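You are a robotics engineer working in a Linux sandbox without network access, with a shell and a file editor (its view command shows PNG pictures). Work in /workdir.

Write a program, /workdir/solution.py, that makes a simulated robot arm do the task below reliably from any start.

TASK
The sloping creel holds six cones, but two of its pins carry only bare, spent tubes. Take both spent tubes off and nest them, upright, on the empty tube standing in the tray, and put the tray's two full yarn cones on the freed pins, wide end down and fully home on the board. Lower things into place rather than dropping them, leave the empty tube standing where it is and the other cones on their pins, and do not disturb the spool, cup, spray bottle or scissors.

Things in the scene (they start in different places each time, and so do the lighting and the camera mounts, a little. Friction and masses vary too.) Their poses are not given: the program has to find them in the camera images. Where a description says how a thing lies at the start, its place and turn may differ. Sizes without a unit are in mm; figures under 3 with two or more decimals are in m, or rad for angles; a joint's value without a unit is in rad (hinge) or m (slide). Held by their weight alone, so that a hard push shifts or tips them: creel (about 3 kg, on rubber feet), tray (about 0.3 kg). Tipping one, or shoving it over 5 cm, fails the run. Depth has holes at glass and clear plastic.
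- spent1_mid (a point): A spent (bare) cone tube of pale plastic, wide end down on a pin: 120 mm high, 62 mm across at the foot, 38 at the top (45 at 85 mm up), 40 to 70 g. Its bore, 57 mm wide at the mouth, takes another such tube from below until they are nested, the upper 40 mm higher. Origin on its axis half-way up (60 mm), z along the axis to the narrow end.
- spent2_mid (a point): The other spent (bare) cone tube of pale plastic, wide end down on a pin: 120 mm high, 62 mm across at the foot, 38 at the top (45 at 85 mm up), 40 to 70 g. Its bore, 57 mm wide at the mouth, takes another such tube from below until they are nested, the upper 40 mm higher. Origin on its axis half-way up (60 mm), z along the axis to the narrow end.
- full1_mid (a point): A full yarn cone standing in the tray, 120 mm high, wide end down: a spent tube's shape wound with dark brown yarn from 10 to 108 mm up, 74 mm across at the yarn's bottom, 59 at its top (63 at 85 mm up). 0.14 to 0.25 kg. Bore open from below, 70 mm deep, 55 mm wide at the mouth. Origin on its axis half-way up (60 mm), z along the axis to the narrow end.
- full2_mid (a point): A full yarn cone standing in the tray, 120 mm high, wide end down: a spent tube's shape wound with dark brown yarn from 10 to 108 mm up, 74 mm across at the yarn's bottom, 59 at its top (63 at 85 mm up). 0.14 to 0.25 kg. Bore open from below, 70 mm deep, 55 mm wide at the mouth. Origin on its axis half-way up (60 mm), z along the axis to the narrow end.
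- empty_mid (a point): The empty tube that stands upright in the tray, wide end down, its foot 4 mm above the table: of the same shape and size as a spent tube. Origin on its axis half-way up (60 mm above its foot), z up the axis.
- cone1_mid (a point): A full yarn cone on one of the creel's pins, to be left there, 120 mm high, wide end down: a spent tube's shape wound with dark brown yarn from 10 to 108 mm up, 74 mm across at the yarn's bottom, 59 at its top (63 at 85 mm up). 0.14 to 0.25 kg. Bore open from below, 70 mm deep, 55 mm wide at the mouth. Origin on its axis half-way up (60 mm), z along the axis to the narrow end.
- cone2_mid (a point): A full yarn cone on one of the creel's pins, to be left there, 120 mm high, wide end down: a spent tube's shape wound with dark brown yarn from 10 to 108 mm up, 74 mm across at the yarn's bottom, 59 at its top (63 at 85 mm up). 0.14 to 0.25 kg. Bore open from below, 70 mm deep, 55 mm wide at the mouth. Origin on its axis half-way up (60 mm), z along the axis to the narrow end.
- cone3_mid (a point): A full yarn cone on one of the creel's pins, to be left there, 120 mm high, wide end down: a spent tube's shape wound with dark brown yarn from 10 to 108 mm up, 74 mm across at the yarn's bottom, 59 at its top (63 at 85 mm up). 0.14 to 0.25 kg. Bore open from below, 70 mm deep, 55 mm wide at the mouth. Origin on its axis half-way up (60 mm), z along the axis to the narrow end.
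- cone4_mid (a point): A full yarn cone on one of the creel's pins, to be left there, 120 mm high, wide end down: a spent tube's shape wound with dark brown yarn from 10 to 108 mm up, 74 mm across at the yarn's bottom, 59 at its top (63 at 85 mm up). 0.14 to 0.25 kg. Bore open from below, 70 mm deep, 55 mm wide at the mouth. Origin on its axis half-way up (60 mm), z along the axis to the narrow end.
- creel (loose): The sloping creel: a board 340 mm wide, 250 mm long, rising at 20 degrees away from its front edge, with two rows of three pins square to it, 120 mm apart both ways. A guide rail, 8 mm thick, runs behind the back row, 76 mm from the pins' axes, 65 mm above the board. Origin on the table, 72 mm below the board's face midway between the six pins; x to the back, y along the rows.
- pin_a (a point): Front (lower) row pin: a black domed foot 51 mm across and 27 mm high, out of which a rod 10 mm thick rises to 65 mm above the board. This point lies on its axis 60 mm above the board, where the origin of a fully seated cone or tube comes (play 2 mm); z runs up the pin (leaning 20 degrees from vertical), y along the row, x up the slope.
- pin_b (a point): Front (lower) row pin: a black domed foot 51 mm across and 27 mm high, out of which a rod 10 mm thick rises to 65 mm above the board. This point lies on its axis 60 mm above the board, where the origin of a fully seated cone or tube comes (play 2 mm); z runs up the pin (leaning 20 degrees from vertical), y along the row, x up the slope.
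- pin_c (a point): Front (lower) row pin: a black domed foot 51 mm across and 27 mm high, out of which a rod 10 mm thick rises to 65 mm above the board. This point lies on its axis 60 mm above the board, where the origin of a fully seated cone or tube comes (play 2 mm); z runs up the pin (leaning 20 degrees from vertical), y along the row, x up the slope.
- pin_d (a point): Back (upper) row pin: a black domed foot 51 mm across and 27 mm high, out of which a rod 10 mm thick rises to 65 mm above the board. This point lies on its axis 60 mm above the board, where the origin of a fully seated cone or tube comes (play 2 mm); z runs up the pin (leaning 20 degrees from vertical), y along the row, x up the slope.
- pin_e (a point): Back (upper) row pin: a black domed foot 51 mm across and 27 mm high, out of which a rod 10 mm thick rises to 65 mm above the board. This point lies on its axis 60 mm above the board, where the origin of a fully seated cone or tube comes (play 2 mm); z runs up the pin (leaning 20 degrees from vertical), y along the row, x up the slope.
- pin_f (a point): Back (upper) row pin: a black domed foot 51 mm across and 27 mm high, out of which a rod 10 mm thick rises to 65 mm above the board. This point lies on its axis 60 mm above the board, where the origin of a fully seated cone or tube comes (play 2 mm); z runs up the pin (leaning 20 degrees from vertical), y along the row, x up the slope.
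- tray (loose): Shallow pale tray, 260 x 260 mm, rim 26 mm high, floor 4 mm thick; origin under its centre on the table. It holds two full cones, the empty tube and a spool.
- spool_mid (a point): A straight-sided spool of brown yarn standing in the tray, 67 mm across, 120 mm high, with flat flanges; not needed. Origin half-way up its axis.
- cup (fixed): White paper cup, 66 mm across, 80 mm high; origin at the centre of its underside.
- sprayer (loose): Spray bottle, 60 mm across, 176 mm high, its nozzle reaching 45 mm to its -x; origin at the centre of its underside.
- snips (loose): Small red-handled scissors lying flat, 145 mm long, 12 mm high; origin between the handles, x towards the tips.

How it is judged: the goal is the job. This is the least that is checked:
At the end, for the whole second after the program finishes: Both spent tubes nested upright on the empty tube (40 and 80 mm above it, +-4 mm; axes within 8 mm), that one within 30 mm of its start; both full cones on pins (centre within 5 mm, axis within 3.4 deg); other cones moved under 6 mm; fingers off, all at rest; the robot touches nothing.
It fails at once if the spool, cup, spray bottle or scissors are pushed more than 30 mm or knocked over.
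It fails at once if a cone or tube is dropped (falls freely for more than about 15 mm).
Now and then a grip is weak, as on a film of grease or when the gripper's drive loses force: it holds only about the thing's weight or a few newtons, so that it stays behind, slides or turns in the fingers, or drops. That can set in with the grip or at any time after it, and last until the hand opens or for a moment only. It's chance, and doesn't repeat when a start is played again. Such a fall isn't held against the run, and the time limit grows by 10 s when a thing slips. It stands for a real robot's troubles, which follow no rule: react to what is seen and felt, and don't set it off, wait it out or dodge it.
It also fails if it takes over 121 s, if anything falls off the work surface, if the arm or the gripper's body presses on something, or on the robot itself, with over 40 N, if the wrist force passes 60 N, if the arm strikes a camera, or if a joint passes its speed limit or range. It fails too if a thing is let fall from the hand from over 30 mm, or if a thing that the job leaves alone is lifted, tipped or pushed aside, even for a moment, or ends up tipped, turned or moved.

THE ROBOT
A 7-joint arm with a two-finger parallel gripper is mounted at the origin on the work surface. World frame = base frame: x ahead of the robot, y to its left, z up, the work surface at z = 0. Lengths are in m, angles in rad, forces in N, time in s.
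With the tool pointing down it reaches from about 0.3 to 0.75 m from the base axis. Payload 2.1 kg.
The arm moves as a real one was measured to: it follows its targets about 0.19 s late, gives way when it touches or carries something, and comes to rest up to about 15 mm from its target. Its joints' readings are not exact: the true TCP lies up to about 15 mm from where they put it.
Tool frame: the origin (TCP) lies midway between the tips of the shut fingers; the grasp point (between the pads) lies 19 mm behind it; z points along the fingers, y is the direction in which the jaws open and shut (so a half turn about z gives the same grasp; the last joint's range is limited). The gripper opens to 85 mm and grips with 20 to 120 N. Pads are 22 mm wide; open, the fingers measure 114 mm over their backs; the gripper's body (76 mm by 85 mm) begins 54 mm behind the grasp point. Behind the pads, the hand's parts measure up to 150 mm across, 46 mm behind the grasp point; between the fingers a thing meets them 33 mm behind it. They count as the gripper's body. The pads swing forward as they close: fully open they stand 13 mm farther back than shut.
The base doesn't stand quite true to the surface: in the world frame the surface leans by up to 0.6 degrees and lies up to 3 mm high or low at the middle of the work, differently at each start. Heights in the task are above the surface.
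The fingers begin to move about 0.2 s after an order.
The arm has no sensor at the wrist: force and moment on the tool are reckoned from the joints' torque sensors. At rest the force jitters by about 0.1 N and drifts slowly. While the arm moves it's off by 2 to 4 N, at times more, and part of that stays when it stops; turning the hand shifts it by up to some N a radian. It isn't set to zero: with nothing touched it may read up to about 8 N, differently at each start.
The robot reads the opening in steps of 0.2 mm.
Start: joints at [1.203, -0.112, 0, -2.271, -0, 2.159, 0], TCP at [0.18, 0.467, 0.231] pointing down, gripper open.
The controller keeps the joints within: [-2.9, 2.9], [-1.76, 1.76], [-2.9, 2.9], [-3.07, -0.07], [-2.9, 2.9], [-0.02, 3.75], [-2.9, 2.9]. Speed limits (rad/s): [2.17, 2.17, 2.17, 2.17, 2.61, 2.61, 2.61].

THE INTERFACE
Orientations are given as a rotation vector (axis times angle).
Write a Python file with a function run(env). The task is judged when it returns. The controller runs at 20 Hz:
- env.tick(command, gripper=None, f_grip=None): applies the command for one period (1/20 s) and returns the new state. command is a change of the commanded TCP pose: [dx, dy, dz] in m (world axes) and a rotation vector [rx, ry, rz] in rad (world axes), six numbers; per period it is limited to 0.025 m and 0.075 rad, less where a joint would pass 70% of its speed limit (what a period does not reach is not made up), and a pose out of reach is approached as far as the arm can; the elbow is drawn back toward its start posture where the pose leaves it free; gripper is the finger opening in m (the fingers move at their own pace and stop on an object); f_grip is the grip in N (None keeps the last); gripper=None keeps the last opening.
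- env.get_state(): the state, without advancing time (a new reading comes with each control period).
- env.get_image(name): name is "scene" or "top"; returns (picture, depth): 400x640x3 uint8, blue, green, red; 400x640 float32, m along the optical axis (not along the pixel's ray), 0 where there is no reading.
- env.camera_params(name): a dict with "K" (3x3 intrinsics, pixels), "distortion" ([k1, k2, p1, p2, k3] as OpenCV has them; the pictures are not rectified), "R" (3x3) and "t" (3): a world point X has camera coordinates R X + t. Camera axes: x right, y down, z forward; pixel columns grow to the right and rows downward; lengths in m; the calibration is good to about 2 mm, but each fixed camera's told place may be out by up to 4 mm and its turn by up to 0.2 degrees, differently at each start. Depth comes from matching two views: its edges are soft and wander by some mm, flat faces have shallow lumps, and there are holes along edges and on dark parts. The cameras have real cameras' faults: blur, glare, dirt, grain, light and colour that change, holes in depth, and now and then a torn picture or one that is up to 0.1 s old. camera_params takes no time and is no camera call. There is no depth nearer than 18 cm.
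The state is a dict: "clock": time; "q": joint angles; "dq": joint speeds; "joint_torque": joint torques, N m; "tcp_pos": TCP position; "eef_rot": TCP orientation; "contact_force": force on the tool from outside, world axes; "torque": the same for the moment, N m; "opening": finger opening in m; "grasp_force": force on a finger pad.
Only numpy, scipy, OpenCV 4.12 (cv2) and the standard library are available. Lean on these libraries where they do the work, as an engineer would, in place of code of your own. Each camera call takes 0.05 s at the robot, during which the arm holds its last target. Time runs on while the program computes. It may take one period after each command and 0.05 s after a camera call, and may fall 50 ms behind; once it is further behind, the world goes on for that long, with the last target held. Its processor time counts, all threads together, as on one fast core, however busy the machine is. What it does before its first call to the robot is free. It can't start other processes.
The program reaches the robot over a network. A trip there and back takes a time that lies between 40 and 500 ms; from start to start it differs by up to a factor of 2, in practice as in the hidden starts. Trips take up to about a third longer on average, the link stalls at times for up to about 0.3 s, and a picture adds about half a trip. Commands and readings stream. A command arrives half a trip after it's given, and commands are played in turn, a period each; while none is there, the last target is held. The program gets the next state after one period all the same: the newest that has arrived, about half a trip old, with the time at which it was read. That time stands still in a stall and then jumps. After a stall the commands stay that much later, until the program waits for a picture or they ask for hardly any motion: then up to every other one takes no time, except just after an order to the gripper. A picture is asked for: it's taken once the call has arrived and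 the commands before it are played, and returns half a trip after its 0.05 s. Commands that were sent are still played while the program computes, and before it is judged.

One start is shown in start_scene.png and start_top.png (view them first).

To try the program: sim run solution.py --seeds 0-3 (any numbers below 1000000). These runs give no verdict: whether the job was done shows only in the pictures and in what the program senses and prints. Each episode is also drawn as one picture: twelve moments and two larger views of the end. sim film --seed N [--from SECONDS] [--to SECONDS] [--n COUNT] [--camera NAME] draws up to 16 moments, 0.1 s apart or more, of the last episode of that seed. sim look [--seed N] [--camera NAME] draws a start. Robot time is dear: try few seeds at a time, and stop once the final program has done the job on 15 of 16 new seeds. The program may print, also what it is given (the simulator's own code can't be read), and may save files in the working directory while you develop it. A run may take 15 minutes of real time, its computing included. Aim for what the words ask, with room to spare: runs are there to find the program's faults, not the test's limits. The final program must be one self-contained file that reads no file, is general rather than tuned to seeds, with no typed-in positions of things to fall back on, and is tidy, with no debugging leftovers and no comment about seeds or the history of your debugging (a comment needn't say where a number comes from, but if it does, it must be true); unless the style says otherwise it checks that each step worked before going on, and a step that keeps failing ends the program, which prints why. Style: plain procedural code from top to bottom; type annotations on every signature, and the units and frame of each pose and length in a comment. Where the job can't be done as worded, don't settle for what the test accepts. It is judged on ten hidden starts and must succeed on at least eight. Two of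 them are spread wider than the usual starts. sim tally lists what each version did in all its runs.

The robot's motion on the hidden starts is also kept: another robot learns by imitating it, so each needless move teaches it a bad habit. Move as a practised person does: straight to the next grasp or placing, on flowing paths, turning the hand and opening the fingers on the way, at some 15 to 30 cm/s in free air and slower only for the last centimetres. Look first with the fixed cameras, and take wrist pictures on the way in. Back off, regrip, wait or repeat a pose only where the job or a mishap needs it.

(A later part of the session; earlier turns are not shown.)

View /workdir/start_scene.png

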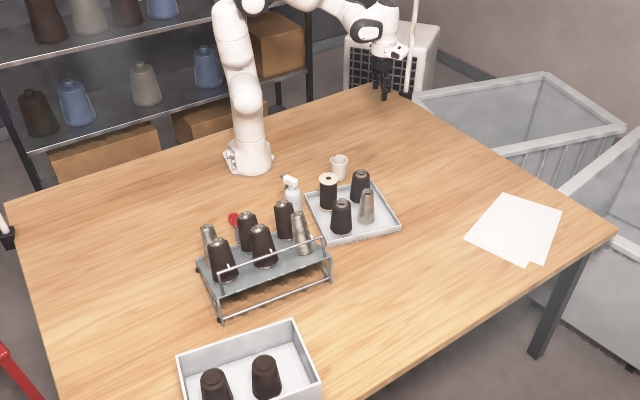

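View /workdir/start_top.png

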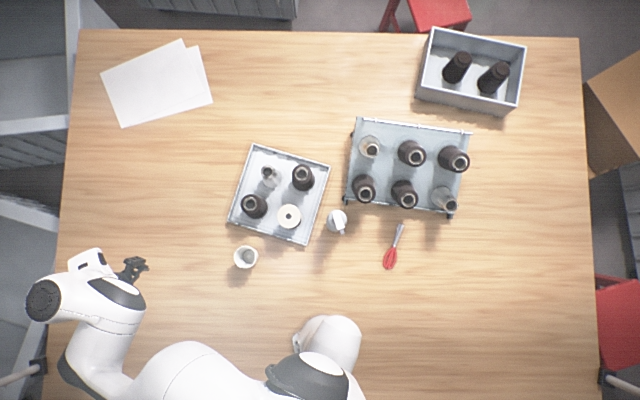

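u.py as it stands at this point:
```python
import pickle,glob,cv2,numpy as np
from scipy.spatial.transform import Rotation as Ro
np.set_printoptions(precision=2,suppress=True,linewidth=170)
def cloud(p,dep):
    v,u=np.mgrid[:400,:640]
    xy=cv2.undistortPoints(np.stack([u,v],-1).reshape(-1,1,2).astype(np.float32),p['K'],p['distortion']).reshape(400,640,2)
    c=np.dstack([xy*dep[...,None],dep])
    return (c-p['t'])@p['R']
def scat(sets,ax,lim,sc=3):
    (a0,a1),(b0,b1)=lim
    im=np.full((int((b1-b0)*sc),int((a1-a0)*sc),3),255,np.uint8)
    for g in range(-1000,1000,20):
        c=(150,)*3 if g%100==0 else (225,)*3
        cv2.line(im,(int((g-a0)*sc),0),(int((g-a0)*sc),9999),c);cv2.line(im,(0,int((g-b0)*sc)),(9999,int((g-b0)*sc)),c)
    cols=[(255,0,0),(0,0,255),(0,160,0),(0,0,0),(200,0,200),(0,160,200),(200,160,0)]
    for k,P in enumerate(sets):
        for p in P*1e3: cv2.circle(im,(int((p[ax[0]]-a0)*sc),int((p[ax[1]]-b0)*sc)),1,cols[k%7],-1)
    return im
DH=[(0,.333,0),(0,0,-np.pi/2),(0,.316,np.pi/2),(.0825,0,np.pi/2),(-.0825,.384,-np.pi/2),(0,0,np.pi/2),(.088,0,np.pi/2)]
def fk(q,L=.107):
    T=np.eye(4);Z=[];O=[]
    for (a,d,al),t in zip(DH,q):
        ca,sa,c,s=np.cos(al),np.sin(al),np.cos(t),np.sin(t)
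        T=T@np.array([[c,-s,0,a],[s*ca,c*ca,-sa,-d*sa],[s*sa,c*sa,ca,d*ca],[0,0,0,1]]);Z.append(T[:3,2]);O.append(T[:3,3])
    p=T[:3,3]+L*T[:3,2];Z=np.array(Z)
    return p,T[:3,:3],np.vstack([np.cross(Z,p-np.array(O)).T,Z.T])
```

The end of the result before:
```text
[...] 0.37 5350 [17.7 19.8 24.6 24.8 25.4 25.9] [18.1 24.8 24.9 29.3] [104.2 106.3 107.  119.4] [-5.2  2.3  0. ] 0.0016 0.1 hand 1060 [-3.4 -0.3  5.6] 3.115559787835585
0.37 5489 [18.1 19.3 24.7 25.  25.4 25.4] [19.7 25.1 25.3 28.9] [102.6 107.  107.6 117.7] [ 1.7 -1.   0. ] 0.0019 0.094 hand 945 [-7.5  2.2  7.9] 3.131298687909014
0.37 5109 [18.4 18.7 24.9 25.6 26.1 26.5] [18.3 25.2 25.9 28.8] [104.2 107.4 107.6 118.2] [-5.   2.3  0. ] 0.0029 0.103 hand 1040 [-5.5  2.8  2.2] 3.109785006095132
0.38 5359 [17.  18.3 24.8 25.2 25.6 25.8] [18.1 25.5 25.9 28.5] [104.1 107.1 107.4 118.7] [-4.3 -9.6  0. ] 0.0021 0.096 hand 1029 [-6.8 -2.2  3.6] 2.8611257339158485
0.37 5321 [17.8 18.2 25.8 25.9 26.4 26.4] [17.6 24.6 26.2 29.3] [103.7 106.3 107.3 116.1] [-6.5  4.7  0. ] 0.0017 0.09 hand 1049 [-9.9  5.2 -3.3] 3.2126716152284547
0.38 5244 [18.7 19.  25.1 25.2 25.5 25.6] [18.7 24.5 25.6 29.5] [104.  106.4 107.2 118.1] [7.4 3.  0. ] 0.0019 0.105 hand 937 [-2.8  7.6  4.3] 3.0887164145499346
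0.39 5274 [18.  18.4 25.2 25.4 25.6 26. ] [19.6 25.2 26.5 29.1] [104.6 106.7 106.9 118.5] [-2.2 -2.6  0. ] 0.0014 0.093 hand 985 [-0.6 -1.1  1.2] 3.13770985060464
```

```bash
cd /workdir; cat > m1.py <<'E'

# ---------------------------------------------------------------- moving
PERIOD=0.05
GRIP_HEIGHT=0.075
OPEN=0.085
def send(robot, pos, rot, opening=None, trim=None):
    robot.aim, robot.aim_rot = pos, rot
    step = pos - robot.offset - robot.bias[:3] - robot.command
    turn = (Rotation.from_rotvec(-robot.bias[3:]) * rot * robot.command_rot.inv()).as_rotvec()
    step *= min(1, 0.02 / (np.linalg.norm(step) + 1e-9))
    turn *= min(1, 0.07 / (np.linalg.norm(turn) + 1e-9))
    robot.command, robot.command_rot = robot.command + step, Rotation.from_rotvec(turn) * robot.command_rot
    robot.state = robot.env.tick(np.r_[step, turn], gripper=opening, f_grip=None if opening is None else 60.0)
    robot.sent.append((robot.command, robot.command_rot))
    LOG.append(dict(robot.state,cmd=robot.command,cmd_rot=robot.command_rot.as_rotvec(),aim=pos-robot.offset,aim_rot=rot.as_rotvec(),ph=PH[0],g=opening))
    if trim is not None:
        old, old_rot = robot.sent[max(0, len(robot.sent) - 11)]
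        error = np.r_[robot.state["tcp_pos"] - old, (Rotation.from_rotvec(robot.state["eef_rot"]) * old_rot.inv()).as_rotvec()] - robot.bias
        error[:3] = across(error[:3], trim)
        robot.bias = robot.bias + 0.15 * error
LOG=[];PH=[''];SHOTS=[]
def hold(robot, seconds, opening=None, trim=None):
    for _ in range(round(seconds / PERIOD)):
        send(robot, robot.aim, robot.aim_rot, opening, trim)

def hand_points():
    corners = [(0.011, 0.057, -0.01), (0.011, 0.03, 0.0), (0.018, 0.075, -0.06), (0.018, 0.075, -0.10), (0.038, 0.02, -0.075),(0.03, 0.03, -0.13)]
    return np.array([np.multiply(c, (sx, sy, 1)) for c in corners for sx in (-1, 1) for sy in (-1, 1)])

def obstacles(scene, *skip):
    things = [t for t in scene.on_pins + scene.in_tray if not any(t is s for s in skip)]
    return np.vstack([scene.solid] + [thing_points(t) for t in things])

def hand_rotation(axis, yaw):
    return Rotation.align_vectors([axis], [UP])[0] * Rotation.from_euler("xz", [np.pi, yaw])

def choose_rotation(robot, points, place):
    tcp = place.foot + GRIP_HEIGHT * place.axis
    points = points[np.linalg.norm(points - tcp, axis=1) < 0.25]
    best = None
    for yaw in np.radians(np.arange(-110, 71, 10)):
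        rot = hand_rotation(place.axis, yaw)
        room = min(hand_distance(rot.apply(points - tcp - lift * place.axis, inverse=True)).min() for lift in (0, 0.04))
        cost = -min(room, 0.028) + 0.005 * (rot * robot.aim_rot.inv()).magnitude() + 0.008 * abs(yaw + 0.2)
        if best is None or cost < best[0]:
            best = cost, rot, room, yaw
    print('yaw',np.degrees(best[3]).round(),'room',round(best[2]*1e3))
    return best[1]

def plan_arc(start, start_rot, out, end, end_rot, back, load, points):
    u = np.linspace(0, 1, 60)[:, None]
    rots = Slerp([0, 1], Rotation.concatenate([start_rot, end_rot]))((u * u * (3 - 2 * u))[:, 0])
    body = np.einsum("nij,mj->nmi", rots[3:-3:2].as_matrix(), np.r_[hand_points(), load])
    tree = cKDTree(points)
    best = (-1, None)
    for a, b in sorted(((a, b) for a in (0.05, 0.1, 0.16, 0.24) for b in (0.05, 0.1, 0.16, 0.24)), key=sum):
        path = (1-u)**3 * start + 3*u*(1-u)**2 * (start + a*out) + 3*u*u*(1-u) * (end + b*back) + u**3 * end
        room = tree.query((path[3:-3:2, None] + body).reshape(-1, 3), distance_upper_bound=0.04)[0].min()
        if room > best[0] + 0.002:
            best = room, path, a, b
        if room > 0.028:
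            break
    print('arc',best[0],best[2:])
    return best[1], rots

def line(a, b, n=20):
    return np.linspace(a, b, n)

def follow(robot, path, rots, limits, opening=None, trim=None):
    steps = np.diff(path, axis=0)
    ds = np.linalg.norm(steps, axis=1) + 1e-7
    turn = (rots[1:] * rots[:-1].inv()).magnitude() + 1e-9
    bend = np.linalg.norm(np.diff(steps / ds[:, None], axis=0), axis=1) / ds[1:] + 1e-9
    v = np.minimum(limits, np.r_[0, np.minimum(np.sqrt(0.7 / bend), 1.1 * ds[1:] / turn[1:]), 0])
    for i in range(1, len(v)):
        v[i] = min(v[i], np.sqrt(v[i-1]**2 + 2 * 0.6 * ds[i-1]))
    for i in range(len(v) - 2, -1, -1):
        v[i] = min(v[i], np.sqrt(v[i+1]**2 + 2 * 0.4 * ds[i]))
    t = np.r_[0, np.cumsum(2 * ds / (v[1:] + v[:-1]))]
    index = np.interp(np.arange(1, t[-1] / PERIOD + 1) * PERIOD, t, np.arange(len(t)))
    poses = interp1d(np.arange(len(t)), path, axis=0)(index)
    for pos, rot in zip(poses, Slerp(np.arange(len(t)), rots)(index)):
        send(robot, pos, rot, opening, trim); opening=None
from scipy.interpolate import interp1d
def travel(robot, out, pull, end, end_rot, back, load, points):
    start = robot.aim + pull * out
    arc, rots = plan_arc(start, robot.aim_rot, out, end, end_rot, back, load, points)
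    path = np.r_[line(robot.aim, start)[:-1], arc] if pull else arc
    rots = rots[np.r_[np.zeros(len(path) - len(arc), int), np.arange(len(arc))]]
    follow(robot, path, rots, np.full(len(path), 0.28))

def straight(robot, end, speed, trim):
    path = line(robot.aim, end)
    follow(robot, path, Rotation.concatenate([robot.aim_rot] * len(path)), np.full(len(path), speed), None, trim)

def look(robot, scene):
    img,depth = robot.env.get_image("scene")
    robot.state = robot.env.get_state()
    SHOTS.append(dict(s=robot.state,img=img,depth=depth,i=len(LOG),ph=PH[0]))
    points = depth_points(scene.camera, depth)
    locate_hand(robot, points)
    return points

def transfer(robot, scene, thing, place, pull, entry, first, under=None):
    zero=np.zeros(3)
    PH[0]='reach'
    rot = choose_rotation(robot, obstacles(scene, thing), thing)
    out = -robot.aim_rot.apply(UP)
    grip = thing.foot + GRIP_HEIGHT * thing.axis
    travel(robot, out if not first else unit(grip-robot.aim+.2*UP), 0 if first else 0.06, grip + 0.065 * thing.axis, rot, thing.axis, np.zeros((0, 3)), obstacles(scene))
    PH[0]='hover'
    hold(robot, 0.4)
    look(robot, scene)
    PH[0]='down'
    follow(robot, np.r_[line(robot.aim, grip+.04*thing.axis)[:-1],line(grip+.04*thing.axis,grip)], Rotation.concatenate([rot]*39), np.full(39,.06),None,thing.axis)
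    PH[0]='settle'
    hold(robot, 0.3, None, thing.axis)
    hold(robot, 0.4, None, zero)
    print('grasp err',rot.apply(robot.state['tcp_pos']+robot.offset-grip,inverse=True)*1e3)
    PH[0]='close'
    hold(robot, 1.2, 0.0)
    print('open',robot.state['opening'],robot.state['grasp_force'])
    tcp=robot.state['tcp_pos']+robot.offset
    held_foot = np.array([0,0,(tcp-thing.foot)@thing.axis])
    load = thing_points(Thing(thing.kind, held_foot, -UP), 3)
    rot = choose_rotation(robot, obstacles(scene, thing, under), place)
    PH[0]='carry'
    travel(robot, thing.axis, pull, place.foot + entry*place.axis - rot.apply(held_foot), rot, place.axis, load, obstacles(scene, thing, under))
    PH[0]='hover2'
    hold(robot, 0.5)
    points = look(robot, scene)
    tcp=robot.state['tcp_pos']+robot.offset;R=Rotation.from_rotvec(robot.state['eef_rot'])
    points=points[R.apply(points-tcp,inverse=True)[:,2]>0.005]
    guess=Thing(thing.kind,tcp+R.apply(held_foot),-R.apply(UP))
    for n in (5,4,2):
        f=fit_thing(points,guess,n,0.0)
        print(n,'held',R.apply(f.foot-tcp,inverse=True)*1e3,R.apply(f.axis,inverse=True)*57,len(near(points,f,.01,0)),robot.state['opening'])
    held_foot=R.apply(f.foot-tcp,inverse=True)
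    if under is not None: print('under',(fit_thing(points,under,2).foot-under.foot)*1e3)
    end = place.foot - rot.apply(held_foot)
    PH[0]='lower'
    mid=end+(entry-.012)*place.axis
    follow(robot, np.r_[line(robot.aim, mid,5)[:-1],line(mid,end+.012*place.axis)], Rotation.concatenate([rot]*24), np.r_[np.full(7,.03),np.full(17,.08)],None,place.axis)
    PH[0]='press'
    straight(robot,end-.012*place.axis,.02,None)
    hold(robot,.6)
    print('seat err',rot.apply(robot.state['tcp_pos']+robot.offset-end,inverse=True)*1e3)
    PH[0]='open'
    send(robot,end,rot,OPEN)
    hold(robot,.7)
    thing.foot,thing.axis=place.foot,place.axis

def main(env):
    state = env.get_state()
    rot = Rotation.from_rotvec(state["eef_rot"])
    robot = Robot(env, state, state["tcp_pos"].copy(), rot, state["tcp_pos"].copy(), rot, np.zeros(3), np.zeros(6))
    top, side = env.get_image("top")[1], env.get_image("scene")[1]
    scene = survey(env, top, side)
    DBG['scene']=[(t.kind,t.foot,t.axis) for t in scene.on_pins+scene.in_tray];DBG['d0']=(top,side)
    locate_hand(robot, depth_points(scene.camera, side))
    tubes = sorted([t for t in scene.on_pins if t.kind == "tube"], key=lambda t:-t.foot[1])
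    under = [t for t in scene.in_tray if t.kind == "tube"][0]
    cones = sorted([t for t in scene.in_tray if t.kind == "cone"], key=lambda t:np.linalg.norm(t.foot-under.foot))
    for i,(tube, cone) in enumerate(zip(tubes, cones)):
        pin = Thing("cone", tube.foot, tube.axis)
        transfer(robot, scene, tube, Thing("tube", under.foot + NEST_STEP * UP, UP), 0.08, 0.105, i==0, under)
        transfer(robot, scene, cone, pin, 0.03, 0.09, False)
        under = tube
    PH[0]='leave'
    straight(robot, robot.aim + 0.12 * pin.axis, .2, None)
    hold(robot,.5)
    look(robot,scene)

def run(env):
    import pickle,time
    np.set_printoptions(precision=1,suppress=True,linewidth=200)
    try: main(env)
    finally: pickle.dump(dict(log=LOG,shots=SHOTS,dbg=DBG,top_p=env.camera_params('top'),scene_p=env.camera_params('scene')),open('data/r%d.pkl'%(time.time()*1000),'wb'))
E
cat p2.py m1.py > dev1.py; time sim run dev1.py --seeds 0-1
```

```text
seed 0: ran (62.43 s, 1.39 s of it while the program computed)
  peaks (forces smoothed over 0.04 s; joint_speed as a share of its limit): {'wrist_N': 25.96, 'joint_speed': 0.45}
  printed:
    hand 1004 [0.3 5.  1.8] 3.1137616935312145
    yaw 30.0 room 33
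    arc 0.03170902088568325 (0.05, 0.05)
    hand 1533 [-0.4  2.7  1.9] 2.4152906066580235
    grasp err [ 0.9  0.5 -0.4]
    open 0.045415 60.75737671576235
    yaw 30.0 room 31
    arc 0.03073865398097459 (0.16, 0.05)
    hand 953 [3.6 0.6 6. ] 2.415442370229432
    5 held [ 3.  -2.5 77.4] [ -4.   -1.9 -56.8] 329 0.045415
    4 held [ 2.7 -2.6 75.7] [ -4.   -2.  -56.8] 325 0.045415
    2 held [ 0.3 -3.7 75.8] [  0.  -0. -57.] 328 0.045415
    under [-0.2 -1.6  0. ]
    seat err [ 0.6  1.3 -1.3]
    yaw 30.0 room 24
    arc 0.030911636243240392 (0.1, 0.05)
    hand 1252 [3.5 0.3 2.7] 2.3587541385978135
    grasp err [ 1.6 -1.8 -2.1]
    open 0.05921 62.60109261893376
    yaw 30.0 room 33
    arc 0.03166192681314913 (0.16, 0.16)
    hand 1050 [-0.1  3.   3.4] 2.6057904927715936
    5 held [-4.3 -5.4 80.1] [  0.5   5.6 -56.7] 466 0.05921
    4 held [-4.2 -5.2 78.1] [  0.3   5.4 -56.7] 460 0.05921
    2 held [-3.9 -1.  78.4] [ -0.   0. -57.] 460 0.05921
    seat err [ 4.7  1.5 -3.1]
    yaw 30.0 room 33
    arc 0.032675392379292 (0.1, 0.05)
    hand 1375 [-0.   2.1  1.6] 2.76423131049906
    grasp err [-6.7 -0.4 -0.6]
    open 0.04557 60.471585029627285
    yaw -10.0 room 54
    arc inf (0.05, 0.05)
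    hand 1252 [5.8 2.1 5. ] 2.199421519016722
    5 held [-2.1 -4.2 72.9] [ -0.9   1.5 -57. ] 334 0.04557
    4 held [-2.  -4.3 73.4] [ -0.9   1.6 -57. ] 337 0.04557
    2 held [-2.6 -3.3 73.4] [ -0.  -0. -57.] 334 0.04557
    under [ 2.4 -1.7  0. ]
    seat err [ 2.5  0.2 -2.5]
    yaw -40.0 room 27
    arc 0.02800389800123169 (0.1, 0.05)
    hand 1761 [4.1 0.7 2.6] 2.549730720650429
    grasp err [-0.1 -1.3  2. ]
    open 0.059675 63.94711641711183
    yaw -40.0 room 31
    arc 0.03232362034055864 (0.05, 0.05)
    hand 1079 [-1.1  1.4  4.6] 2.8074215549229113
    5 held [-2.1  2.4 74.2] [ -0.7  -1.5 -57. ] 390 0.05921
    4 held [-2.9  2.4 75.1] [  0.4  -1.5 -57. ] 394 0.05921
    2 held [-2.6  1.2 75.1] [ -0.  -0. -57.] 392 0.05921
    seat err [ 0.9 -0.8 -4.4]
    hand 1680 [-0.8  2.2  4.2] 2.6239493035139683
seed 1: ran (66.78 s, 1.44 s of it while the program computed)
  peaks (forces smoothed over 0.04 s; joint_speed as a share of its limit): {'wrist_N': 9.92, 'joint_speed': 0.4}
  printed:
    hand 1059 [-8.9  4.   2.6] 3.2838668359696173
    yaw 40.0 room 31
    arc 0.030605524868709842 (0.05, 0.05)
    hand 2058 [-4.  10.   2.7] 2.258661720673954
    grasp err [0.2 1.2 0.4]
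    open 0.04495 60.52858539580484
    yaw 30.0 room 29
    arc inf (0.24, 0.05)
    hand 989 [-6.4  5.2  3.7] 2.613243889048384
    5 held [-8.2 -9.  71.5] [ -1.6  -0.5 -57. ] 273 0.04495
    4 held [-7.9 -8.9 73.3] [ -2.1  -0.4 -57. ] 273 0.04495
    2 held [-9.3 -9.1 73.3] [ -0.  -0. -57.] 275 0.04495
    under [-0.6 -4.2  0. ]
    seat err [ 4.3 -2.2 -1.6]
    yaw 40.0 room 30
    arc 0.03141546018828878 (0.16, 0.05)
    hand 1191 [-5.5  6.9  3.9] 2.5485762421127727
    grasp err [-0.4  0.  -2.2]
    open 0.059365 62.98448509142702
    yaw -30.0 room 33
    arc inf (0.24, 0.24)
    hand 1621 [-4.   7.5  1.8] 2.1013964763572863
    5 held [-3.   2.4 76. ] [  0.4  -6.6 -56.6] 475 0.05921
    4 held [-4.3  1.9 77.8] [  2.   -5.9 -56.7] 478 0.05921
    2 held [-2.9 -2.6 78.2] [ -0.   0. -57.] 477 0.05921
    seat err [ 1.2 -0.3  2.5]
    yaw -30.0 room 33
    arc 0.032354216847762435 (0.1, 0.05)
    hand 2159 [-5.2  7.7  1.3] 2.20170531156185
    grasp err [-4.3 -1.  -1. ]
    open 0.04433 60.60926103833481
    yaw -10.0 room 53
    arc 0.028277818182950276 (0.16, 0.1)
    hand 877 [-6.7  6.2  3.7] 2.78445370438104
    5 held [-7.6 -2.1 69.2] [  2.8   0.4 -56.9] 305 0.04433
    4 held [-7.9 -2.2 76.2] [  3.5   1.  -56.9] 314 0.04433
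    2 held [-5.6 -1.6 76.4] [  0.  -0. -57.] 312 0.04433
    under [3.9 3.2 0. ]
    seat err [ 2.6 -2.9 -1.7]
    yaw -10.0 room 32
    arc 0.03125156455025358 (0.1, 0.05)
    hand 1374 [-6.3  7.6  2. ] 2.5691610246416947
    grasp err [ 2.2 -1.1 -0.5]
    open 0.059365 63.6384623113554
    yaw -30.0 room 33
    arc 0.03746838039485329 (0.24, 0.24)
    hand 1262 [-3.8  7.3  0.6] 2.4277876788373973
    5 held [ 2.4 -1.6 80.2] [ -4.5  -1.6 -56.8] 453 0.059365
    4 held [ 2.6 -2.2 76.3] [ -5.6  -0.9 -56.7] 446 0.059365
    2 held [-1.1 -3.1 76.5] [ -0.  -0. -57.] 449 0.059365
    seat err [ 0.6 -1.6  2.2]
    hand 2102 [-4.7  7.   0.6] 2.374106941818805
seed 0 drawn, picture: /workdir/pics/film_24_0.png
seed 1 drawn, picture: /workdir/pics/film_24_1.png
2 run

real	2m47.785s
user	0m0.014s
sys	0m0.013s
```

View /workdir/pics/film_24_0.png

```bash
cd /workdir; cat > pl.py <<'E'
from u import *
import sys
def plot(f,out,i0=0,i1=None):
    d=pickle.load(open(f,'rb'));L=d['log'][i0:i1];n=len(L);W=1900;H=230
    G=lambda k:np.array([l[k] for l in L])
    D=10;cmd=G('aim');old=cmd[np.maximum(np.arange(n)-D,0)];R=Ro.from_rotvec(G('aim_rot'));Ro_=R[np.maximum(np.arange(n)-D,0)]
    ch=[('pos',G('tcp_pos')*1e3-[400,0,0],350),('err tool',Ro_.apply(G('tcp_pos')-old,inverse=True)*1e3,20),('rot err',np.degrees((Ro_.inv()*Ro.from_rotvec(G('eef_rot'))).as_rotvec()),4),('F tool',R.apply(G('contact_force')-L[0]['contact_force'],inverse=True),15),('open,gf',np.c_[G('opening')*1e3,G('grasp_force')]-45,50)]
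    im=np.full((H*len(ch),W,3),255,np.uint8)
    for k,(nm,Y,s) in enumerate(ch):
        for g in(-.5,0,.5,1):cv2.line(im,(0,int(k*H+H/2+g*H/2)),(W,int(k*H+H/2+g*H/2)),(0,0,0) if g==1 else (200,)*3)
        cv2.putText(im,nm+' +-%g'%s,(0,k*H+30),0,.5,(0,0,0))
        for y,c in zip(Y.T,[(0,0,255),(0,160,0),(255,0,0)]):
            cv2.polylines(im,[np.c_[np.arange(n)*W/n,k*H+H/2-np.clip(y/s,-1,1)*H/2].astype(np.int32)],False,c,1,cv2.LINE_AA)
    j=0
    for i in range(n):
        if i==0 or L[i]['ph']!=L[i-1]['ph']:
            x=int(i*W/n);cv2.line(im,(x,0),(x,9999),(180,)*3);cv2.putText(im,L[i]['ph']+' %.0f'%L[i]['clock'],(x,12+j%3*14),0,.4,(0,0,0));j+=1
    cv2.imwrite(out,im)
if __name__=='__main__':
    f=sys.argv[1];f=f if '/' in f else sorted(glob.glob('data/r*.pkl'))[int(f)]
    plot(f,sys.argv[2],*map(int,sys.argv[3:]))
E
python3 pl.py -2 z.png 0 560; python3 pl.py -1 z2.png 0 560
```

View /workdir/z.png

View /workdir/z2.png

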